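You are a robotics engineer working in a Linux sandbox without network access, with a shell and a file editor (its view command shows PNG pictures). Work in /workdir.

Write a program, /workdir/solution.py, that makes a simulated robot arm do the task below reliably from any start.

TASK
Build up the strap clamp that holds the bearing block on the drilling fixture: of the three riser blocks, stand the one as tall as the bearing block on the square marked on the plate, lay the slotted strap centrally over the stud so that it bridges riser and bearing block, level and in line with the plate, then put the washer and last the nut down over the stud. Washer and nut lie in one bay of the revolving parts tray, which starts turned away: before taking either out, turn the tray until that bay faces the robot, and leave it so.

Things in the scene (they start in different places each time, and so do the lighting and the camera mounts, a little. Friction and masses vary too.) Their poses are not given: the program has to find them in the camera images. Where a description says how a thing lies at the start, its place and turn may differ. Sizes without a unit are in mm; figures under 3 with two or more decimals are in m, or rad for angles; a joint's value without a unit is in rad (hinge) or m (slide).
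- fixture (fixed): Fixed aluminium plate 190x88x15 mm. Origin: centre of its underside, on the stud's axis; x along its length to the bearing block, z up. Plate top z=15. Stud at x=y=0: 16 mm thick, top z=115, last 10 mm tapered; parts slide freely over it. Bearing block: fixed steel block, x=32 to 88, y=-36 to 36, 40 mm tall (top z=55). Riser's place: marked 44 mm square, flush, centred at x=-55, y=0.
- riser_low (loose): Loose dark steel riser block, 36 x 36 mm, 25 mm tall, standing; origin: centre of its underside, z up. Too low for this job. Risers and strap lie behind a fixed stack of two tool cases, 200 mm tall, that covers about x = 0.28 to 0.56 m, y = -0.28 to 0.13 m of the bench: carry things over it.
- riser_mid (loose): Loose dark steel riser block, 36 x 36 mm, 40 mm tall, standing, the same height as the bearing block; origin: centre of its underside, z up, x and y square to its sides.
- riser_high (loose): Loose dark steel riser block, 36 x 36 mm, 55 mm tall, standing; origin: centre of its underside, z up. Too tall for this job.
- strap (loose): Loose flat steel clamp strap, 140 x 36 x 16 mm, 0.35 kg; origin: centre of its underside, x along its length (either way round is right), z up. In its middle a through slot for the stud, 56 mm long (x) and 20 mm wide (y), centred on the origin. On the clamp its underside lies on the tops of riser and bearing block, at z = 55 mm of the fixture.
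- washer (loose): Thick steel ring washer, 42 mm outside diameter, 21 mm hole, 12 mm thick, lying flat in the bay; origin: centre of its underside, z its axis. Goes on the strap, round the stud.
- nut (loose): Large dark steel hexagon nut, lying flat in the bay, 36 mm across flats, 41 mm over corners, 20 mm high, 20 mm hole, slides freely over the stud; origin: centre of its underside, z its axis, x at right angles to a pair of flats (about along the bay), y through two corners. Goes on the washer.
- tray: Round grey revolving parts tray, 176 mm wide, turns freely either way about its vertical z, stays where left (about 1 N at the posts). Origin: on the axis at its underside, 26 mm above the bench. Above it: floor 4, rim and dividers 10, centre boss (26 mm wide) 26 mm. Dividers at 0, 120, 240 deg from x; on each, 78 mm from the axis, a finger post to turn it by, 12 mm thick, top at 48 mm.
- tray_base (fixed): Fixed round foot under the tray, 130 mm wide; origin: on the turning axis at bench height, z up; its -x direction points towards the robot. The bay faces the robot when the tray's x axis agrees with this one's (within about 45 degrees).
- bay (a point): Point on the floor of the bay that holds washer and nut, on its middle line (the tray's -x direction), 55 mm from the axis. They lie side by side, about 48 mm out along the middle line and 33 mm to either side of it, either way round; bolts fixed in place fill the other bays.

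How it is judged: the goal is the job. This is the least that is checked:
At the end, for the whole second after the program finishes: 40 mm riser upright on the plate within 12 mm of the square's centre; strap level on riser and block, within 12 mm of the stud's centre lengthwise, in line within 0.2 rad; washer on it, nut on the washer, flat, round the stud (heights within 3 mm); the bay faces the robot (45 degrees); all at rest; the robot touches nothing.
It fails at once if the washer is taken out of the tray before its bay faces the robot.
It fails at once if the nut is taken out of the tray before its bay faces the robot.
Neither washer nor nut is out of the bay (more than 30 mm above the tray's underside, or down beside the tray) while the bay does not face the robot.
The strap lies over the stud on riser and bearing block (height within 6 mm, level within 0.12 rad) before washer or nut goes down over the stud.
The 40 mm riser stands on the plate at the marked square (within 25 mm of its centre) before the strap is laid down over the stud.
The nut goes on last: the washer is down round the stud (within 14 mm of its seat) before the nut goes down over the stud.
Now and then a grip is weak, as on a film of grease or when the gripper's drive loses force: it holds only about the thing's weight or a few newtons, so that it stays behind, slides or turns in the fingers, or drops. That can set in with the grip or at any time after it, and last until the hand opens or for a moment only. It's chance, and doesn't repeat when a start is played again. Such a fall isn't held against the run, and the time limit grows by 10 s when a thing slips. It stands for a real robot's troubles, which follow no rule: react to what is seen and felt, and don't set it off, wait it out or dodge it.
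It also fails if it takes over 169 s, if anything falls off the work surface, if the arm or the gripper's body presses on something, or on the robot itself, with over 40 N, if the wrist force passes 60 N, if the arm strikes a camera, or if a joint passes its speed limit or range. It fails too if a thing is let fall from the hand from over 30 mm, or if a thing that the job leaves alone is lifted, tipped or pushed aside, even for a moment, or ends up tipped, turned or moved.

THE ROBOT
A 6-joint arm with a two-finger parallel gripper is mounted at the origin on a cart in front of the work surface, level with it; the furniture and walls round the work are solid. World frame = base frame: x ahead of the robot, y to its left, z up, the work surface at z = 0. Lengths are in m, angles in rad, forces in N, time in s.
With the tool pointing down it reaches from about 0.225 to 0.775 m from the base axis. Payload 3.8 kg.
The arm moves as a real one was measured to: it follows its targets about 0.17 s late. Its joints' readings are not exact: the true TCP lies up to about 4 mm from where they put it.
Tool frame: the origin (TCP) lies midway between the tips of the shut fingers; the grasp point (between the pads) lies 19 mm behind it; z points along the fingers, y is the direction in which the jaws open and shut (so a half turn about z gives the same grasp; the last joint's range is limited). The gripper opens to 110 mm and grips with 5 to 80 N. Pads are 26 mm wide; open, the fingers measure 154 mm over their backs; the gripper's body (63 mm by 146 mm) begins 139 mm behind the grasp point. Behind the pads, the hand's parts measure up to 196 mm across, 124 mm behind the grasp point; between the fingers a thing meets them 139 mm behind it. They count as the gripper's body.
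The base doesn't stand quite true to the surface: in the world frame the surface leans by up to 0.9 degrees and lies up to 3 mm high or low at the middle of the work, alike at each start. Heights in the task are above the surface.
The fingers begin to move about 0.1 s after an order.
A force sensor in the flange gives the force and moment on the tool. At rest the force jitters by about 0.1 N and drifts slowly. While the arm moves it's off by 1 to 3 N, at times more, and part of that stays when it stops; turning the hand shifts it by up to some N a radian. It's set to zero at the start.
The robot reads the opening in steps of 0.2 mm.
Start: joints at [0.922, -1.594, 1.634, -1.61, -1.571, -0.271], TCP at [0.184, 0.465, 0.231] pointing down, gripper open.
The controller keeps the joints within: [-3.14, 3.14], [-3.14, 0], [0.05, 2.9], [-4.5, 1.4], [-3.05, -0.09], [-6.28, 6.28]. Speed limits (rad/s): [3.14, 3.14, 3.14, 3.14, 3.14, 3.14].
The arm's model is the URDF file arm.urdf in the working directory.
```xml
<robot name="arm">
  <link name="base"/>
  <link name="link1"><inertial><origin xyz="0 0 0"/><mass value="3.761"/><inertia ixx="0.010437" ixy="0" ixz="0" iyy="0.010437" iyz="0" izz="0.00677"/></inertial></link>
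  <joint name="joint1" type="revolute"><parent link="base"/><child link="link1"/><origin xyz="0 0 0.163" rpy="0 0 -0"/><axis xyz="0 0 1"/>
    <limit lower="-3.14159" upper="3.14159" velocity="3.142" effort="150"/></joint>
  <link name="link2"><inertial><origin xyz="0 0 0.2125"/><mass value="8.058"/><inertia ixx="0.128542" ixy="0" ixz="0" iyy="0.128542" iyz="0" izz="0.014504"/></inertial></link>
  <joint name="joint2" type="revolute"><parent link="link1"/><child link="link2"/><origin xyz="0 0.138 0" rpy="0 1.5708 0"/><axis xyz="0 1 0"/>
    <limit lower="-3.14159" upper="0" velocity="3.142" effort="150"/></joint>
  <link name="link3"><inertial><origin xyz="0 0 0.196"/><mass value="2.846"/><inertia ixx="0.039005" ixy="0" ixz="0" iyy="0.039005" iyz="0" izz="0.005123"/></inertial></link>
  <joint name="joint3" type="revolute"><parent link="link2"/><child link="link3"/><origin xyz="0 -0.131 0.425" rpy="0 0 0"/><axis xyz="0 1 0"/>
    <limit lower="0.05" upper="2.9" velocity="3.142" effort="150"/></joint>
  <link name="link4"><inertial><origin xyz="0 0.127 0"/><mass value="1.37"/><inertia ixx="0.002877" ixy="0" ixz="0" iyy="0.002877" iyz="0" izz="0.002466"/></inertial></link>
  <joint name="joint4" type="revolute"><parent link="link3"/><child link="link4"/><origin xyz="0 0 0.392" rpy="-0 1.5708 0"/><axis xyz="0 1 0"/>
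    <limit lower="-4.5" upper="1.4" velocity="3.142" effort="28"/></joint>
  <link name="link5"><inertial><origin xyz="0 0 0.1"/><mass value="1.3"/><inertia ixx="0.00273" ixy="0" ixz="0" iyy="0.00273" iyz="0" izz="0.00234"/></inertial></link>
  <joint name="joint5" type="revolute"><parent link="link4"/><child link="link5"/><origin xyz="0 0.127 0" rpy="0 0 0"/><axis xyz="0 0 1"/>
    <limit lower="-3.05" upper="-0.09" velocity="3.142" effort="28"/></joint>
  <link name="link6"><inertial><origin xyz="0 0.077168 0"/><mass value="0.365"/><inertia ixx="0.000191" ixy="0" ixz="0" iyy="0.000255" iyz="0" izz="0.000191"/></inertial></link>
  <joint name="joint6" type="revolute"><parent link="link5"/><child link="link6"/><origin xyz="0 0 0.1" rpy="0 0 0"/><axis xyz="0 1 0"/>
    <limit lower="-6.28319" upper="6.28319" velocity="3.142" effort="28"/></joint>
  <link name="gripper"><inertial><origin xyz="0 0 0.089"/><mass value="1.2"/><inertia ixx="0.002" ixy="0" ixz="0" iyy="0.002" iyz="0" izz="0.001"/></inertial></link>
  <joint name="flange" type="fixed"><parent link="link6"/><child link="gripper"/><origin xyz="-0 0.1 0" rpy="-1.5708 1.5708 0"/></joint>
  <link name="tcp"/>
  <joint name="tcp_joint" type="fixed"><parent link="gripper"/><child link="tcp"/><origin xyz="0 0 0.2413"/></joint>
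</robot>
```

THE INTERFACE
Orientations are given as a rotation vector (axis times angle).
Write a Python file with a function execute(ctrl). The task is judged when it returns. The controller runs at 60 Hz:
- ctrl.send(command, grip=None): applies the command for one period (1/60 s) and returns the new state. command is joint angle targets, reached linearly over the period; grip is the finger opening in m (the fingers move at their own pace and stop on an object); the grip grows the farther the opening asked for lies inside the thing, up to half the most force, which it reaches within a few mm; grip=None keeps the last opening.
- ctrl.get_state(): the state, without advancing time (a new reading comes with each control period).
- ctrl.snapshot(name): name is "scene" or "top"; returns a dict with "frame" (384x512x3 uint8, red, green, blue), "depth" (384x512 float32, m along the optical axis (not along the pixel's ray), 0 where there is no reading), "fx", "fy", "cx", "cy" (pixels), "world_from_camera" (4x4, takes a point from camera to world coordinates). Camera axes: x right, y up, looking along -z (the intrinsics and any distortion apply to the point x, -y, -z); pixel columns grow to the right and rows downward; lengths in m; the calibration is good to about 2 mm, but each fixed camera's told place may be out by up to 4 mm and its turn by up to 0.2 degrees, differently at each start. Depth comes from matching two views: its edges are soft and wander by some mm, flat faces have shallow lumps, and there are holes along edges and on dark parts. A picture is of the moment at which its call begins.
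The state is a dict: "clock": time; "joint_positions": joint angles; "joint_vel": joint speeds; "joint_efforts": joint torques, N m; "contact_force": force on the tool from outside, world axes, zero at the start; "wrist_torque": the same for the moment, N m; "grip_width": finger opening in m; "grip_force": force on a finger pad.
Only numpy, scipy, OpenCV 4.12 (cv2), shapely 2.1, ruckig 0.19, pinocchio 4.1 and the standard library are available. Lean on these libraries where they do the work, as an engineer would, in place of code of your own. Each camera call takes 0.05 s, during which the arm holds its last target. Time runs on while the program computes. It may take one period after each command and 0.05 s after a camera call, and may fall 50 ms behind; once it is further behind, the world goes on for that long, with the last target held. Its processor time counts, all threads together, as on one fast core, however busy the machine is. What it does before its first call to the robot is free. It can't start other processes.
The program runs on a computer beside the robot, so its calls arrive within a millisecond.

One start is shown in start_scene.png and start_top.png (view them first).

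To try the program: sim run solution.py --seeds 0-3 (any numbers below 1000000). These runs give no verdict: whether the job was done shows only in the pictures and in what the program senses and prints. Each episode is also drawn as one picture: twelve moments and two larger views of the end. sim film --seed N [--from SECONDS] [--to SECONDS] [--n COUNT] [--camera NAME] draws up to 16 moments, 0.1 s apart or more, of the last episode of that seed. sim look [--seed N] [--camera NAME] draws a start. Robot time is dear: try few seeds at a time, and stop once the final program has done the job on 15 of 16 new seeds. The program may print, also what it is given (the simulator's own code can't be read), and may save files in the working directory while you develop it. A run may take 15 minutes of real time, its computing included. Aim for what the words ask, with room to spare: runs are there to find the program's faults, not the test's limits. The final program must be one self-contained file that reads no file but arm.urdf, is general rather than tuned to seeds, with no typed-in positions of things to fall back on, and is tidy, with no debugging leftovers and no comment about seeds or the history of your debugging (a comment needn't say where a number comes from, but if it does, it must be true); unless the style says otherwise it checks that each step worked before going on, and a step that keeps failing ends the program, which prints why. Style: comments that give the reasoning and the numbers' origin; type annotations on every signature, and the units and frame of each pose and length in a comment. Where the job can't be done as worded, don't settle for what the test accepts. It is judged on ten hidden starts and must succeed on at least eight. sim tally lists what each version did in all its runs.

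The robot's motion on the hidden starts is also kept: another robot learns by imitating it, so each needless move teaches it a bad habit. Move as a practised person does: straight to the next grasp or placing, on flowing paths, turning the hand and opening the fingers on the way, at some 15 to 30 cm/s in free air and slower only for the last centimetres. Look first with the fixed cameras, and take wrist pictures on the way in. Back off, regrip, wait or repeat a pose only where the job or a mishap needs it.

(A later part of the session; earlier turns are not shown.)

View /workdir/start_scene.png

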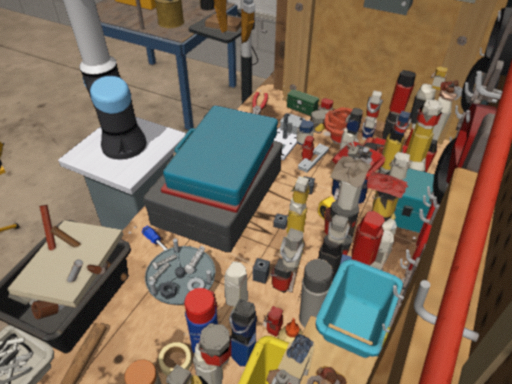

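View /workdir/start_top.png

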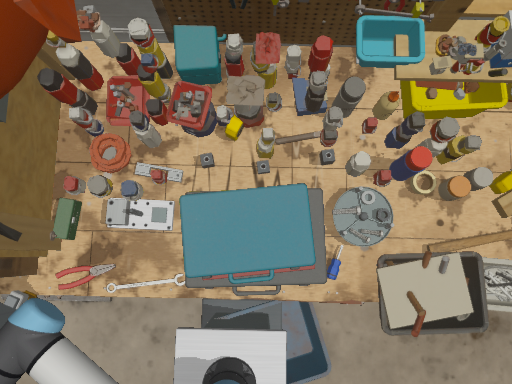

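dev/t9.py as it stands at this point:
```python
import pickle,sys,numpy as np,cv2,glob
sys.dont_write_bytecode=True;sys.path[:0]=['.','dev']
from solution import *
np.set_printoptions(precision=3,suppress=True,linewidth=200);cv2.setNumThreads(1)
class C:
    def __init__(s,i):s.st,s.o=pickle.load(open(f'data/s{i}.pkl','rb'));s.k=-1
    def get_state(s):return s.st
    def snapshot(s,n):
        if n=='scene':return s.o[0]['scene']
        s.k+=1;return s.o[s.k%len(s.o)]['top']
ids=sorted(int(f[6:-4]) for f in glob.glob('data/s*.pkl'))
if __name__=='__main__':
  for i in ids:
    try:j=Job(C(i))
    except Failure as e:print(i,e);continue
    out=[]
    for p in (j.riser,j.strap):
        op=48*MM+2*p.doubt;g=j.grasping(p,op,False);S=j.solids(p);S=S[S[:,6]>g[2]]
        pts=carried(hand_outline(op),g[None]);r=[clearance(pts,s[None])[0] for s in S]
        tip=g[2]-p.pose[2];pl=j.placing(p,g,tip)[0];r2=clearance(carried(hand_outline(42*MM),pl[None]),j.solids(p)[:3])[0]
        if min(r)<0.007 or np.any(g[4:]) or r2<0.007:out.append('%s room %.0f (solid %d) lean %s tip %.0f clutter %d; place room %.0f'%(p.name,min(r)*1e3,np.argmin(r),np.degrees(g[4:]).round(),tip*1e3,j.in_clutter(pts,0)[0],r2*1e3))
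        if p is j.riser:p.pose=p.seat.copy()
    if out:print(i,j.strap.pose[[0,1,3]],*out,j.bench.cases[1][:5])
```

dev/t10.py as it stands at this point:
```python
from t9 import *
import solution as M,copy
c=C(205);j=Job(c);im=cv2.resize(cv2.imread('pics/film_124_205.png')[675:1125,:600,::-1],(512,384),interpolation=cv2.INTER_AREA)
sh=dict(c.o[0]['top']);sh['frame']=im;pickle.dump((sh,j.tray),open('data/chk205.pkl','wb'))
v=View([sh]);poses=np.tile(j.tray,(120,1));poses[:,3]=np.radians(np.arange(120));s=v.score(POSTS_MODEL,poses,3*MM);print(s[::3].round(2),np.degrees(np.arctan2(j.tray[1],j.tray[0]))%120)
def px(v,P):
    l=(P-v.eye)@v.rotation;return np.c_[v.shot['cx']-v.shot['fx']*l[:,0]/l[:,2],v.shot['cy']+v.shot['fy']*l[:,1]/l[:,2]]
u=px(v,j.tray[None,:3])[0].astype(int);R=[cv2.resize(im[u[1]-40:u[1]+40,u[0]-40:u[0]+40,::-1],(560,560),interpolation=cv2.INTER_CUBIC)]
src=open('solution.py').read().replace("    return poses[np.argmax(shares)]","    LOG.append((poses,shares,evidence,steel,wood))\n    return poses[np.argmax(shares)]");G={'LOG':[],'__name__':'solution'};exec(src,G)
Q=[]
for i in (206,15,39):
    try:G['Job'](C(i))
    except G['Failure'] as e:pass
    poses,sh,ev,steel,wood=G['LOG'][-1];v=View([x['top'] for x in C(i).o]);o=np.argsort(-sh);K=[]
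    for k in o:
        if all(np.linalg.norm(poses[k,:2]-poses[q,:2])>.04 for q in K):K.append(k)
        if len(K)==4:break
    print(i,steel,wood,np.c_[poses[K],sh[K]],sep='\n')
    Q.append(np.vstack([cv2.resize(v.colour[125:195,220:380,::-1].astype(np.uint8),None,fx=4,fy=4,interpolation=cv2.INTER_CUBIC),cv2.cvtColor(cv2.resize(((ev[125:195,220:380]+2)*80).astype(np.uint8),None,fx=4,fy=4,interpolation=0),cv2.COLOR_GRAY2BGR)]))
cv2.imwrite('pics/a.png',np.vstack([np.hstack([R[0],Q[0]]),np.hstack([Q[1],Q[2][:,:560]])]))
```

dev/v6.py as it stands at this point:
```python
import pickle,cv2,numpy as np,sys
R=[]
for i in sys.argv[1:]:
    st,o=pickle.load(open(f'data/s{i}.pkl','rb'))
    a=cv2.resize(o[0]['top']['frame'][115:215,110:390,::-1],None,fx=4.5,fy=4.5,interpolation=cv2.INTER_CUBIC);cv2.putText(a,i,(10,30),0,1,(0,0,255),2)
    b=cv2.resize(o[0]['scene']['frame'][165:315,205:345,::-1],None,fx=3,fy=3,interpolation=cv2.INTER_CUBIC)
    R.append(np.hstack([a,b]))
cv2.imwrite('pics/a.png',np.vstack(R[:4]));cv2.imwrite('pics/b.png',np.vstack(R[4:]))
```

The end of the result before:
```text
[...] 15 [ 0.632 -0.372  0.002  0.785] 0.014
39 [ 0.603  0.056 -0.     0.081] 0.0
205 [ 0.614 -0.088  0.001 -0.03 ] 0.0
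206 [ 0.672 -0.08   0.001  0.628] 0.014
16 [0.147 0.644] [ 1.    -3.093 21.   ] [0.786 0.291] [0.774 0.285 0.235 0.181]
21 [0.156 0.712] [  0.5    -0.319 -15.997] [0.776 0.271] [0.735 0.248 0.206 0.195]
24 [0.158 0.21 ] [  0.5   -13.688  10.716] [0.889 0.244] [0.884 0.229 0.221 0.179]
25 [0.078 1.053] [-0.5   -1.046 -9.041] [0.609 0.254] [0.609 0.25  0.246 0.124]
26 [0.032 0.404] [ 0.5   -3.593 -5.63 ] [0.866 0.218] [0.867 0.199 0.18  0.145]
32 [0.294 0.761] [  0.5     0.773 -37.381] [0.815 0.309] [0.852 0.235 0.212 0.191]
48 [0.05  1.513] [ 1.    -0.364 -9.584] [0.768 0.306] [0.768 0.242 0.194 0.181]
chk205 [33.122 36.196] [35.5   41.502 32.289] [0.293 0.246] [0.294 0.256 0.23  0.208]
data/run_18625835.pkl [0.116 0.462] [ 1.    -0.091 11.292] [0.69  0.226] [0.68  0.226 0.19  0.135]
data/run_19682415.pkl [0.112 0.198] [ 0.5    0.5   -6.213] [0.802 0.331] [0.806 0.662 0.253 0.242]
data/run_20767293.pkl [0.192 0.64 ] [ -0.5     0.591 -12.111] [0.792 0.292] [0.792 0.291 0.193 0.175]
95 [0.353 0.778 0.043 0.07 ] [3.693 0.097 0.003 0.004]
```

```bash
cd /workdir; cat > dev/t12.py <<'E'
from t9 import *
def px(v,P):
    l=(P-v.eye)@v.rotation;return np.c_[v.shot['cx']-v.shot['fx']*l[:,0]/l[:,2],v.shot['cy']+v.shot['fy']*l[:,1]/l[:,2]]
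D=[];R=[]
def draw(v,t,w,n,name):
    u=px(v,t[None,:3])[0].astype(int)-38;a=cv2.resize(v.colour[u[1]:u[1]+76,u[0]:u[0]+76,::-1].astype(np.uint8),None,fx=6,fy=6,interpolation=cv2.INTER_CUBIC)
    for m,p in((POSTS_MODEL,t),(WASHER_MODEL,w),(NUT_MODEL,n),(TRAY_MODEL,t)):
        m=m[np.isfinite(m[:,4])]
        for q in px(v,np.c_[p[:2]+turned(m[:,:2],p[3]),p[2]+m[:,4]]):cv2.circle(a,tuple(((q-u+.5)*6).astype(int)),1,(0,0,255),-1)
    cv2.putText(a,str(name),(5,25),0,.8,(0,0,255),2);R.append(a)
for i in ids:
    o=C(i).o;v=View([x['top'] for x in o]);b=Bench(v,View([o[0]['scene']]));t,w,n=read_tray(v,find_tray(v,b));D.append([np.degrees(wrap(n[3]-t[3],np.pi/3)),*turned(n[:2]-t[:2],-t[3])*1e3,*turned(w[:2]-t[:2],-t[3])*1e3])
    if i in (205,16,32,21,48):draw(v,t,w,n,i)
D=np.array(D);print(np.sort(D[:,0]).round());print(np.abs(D).mean(0),np.abs(D).std(0))
sh,t=pickle.load(open('data/chk205.pkl','rb'));v=View([sh]);t[3]=np.arctan2(t[1],t[0])
for sp in (BAY_SPOTS,BAY_SPOTS[::-1]):
    w=v.fit(WASHER_MODEL,on(t,*sp[0],TRAY_FLOOR),6*MM);n=v.fit(NUT_MODEL,on(t,*sp[1],TRAY_FLOOR),6*MM,[-.2,0,.2]);print(w,n)
    if w[1]>.2:draw(v,t,w[0],n[0],'chk')
if len(R)<6:draw(v,t,w[0],n[0],'chk')
cv2.imwrite('pics/a.png',np.vstack([np.hstack(R[:3]),np.hstack(R[3:6])]))
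E
OMP_NUM_THREADS=1 python3 dev/t12.py
```

View /workdir/pics/a.png

```text
[-19. -16. -16. -16. -16. -15. -14. -14. -12. -11. -11. -10.  -9.  -8.  -7.  -7.  -7.  -7.  -7.  -6.  -6.  -6.  -6.  -5.  -4.  -3.  -3.  -2.  -1.  -1.  -1.  -1.  -1.  -1.  -0.   0.   1.   1.   2.
   2.   2.   2.   3.   3.   6.   6.   6.   6.   8.   8.   8.   8.   8.   9.   9.   9.  10.  11.  11.  11.  12.  14.  15.  16.]
[ 7.454 47.381 32.841 47.681 33.382] [4.929 0.924 0.901 1.102 0.819]
(array([ 0.46 , -0.326,  0.032, -0.678]), 0.07960381664804916) (array([ 0.41 , -0.371,  0.032, -0.627]), 0.15270232791327473)
(array([ 0.416, -0.383,  0.032, -0.716]), 0.20982898313024745) (array([ 0.467, -0.329,  0.032, -0.975]), 0.07955513661166658)
```

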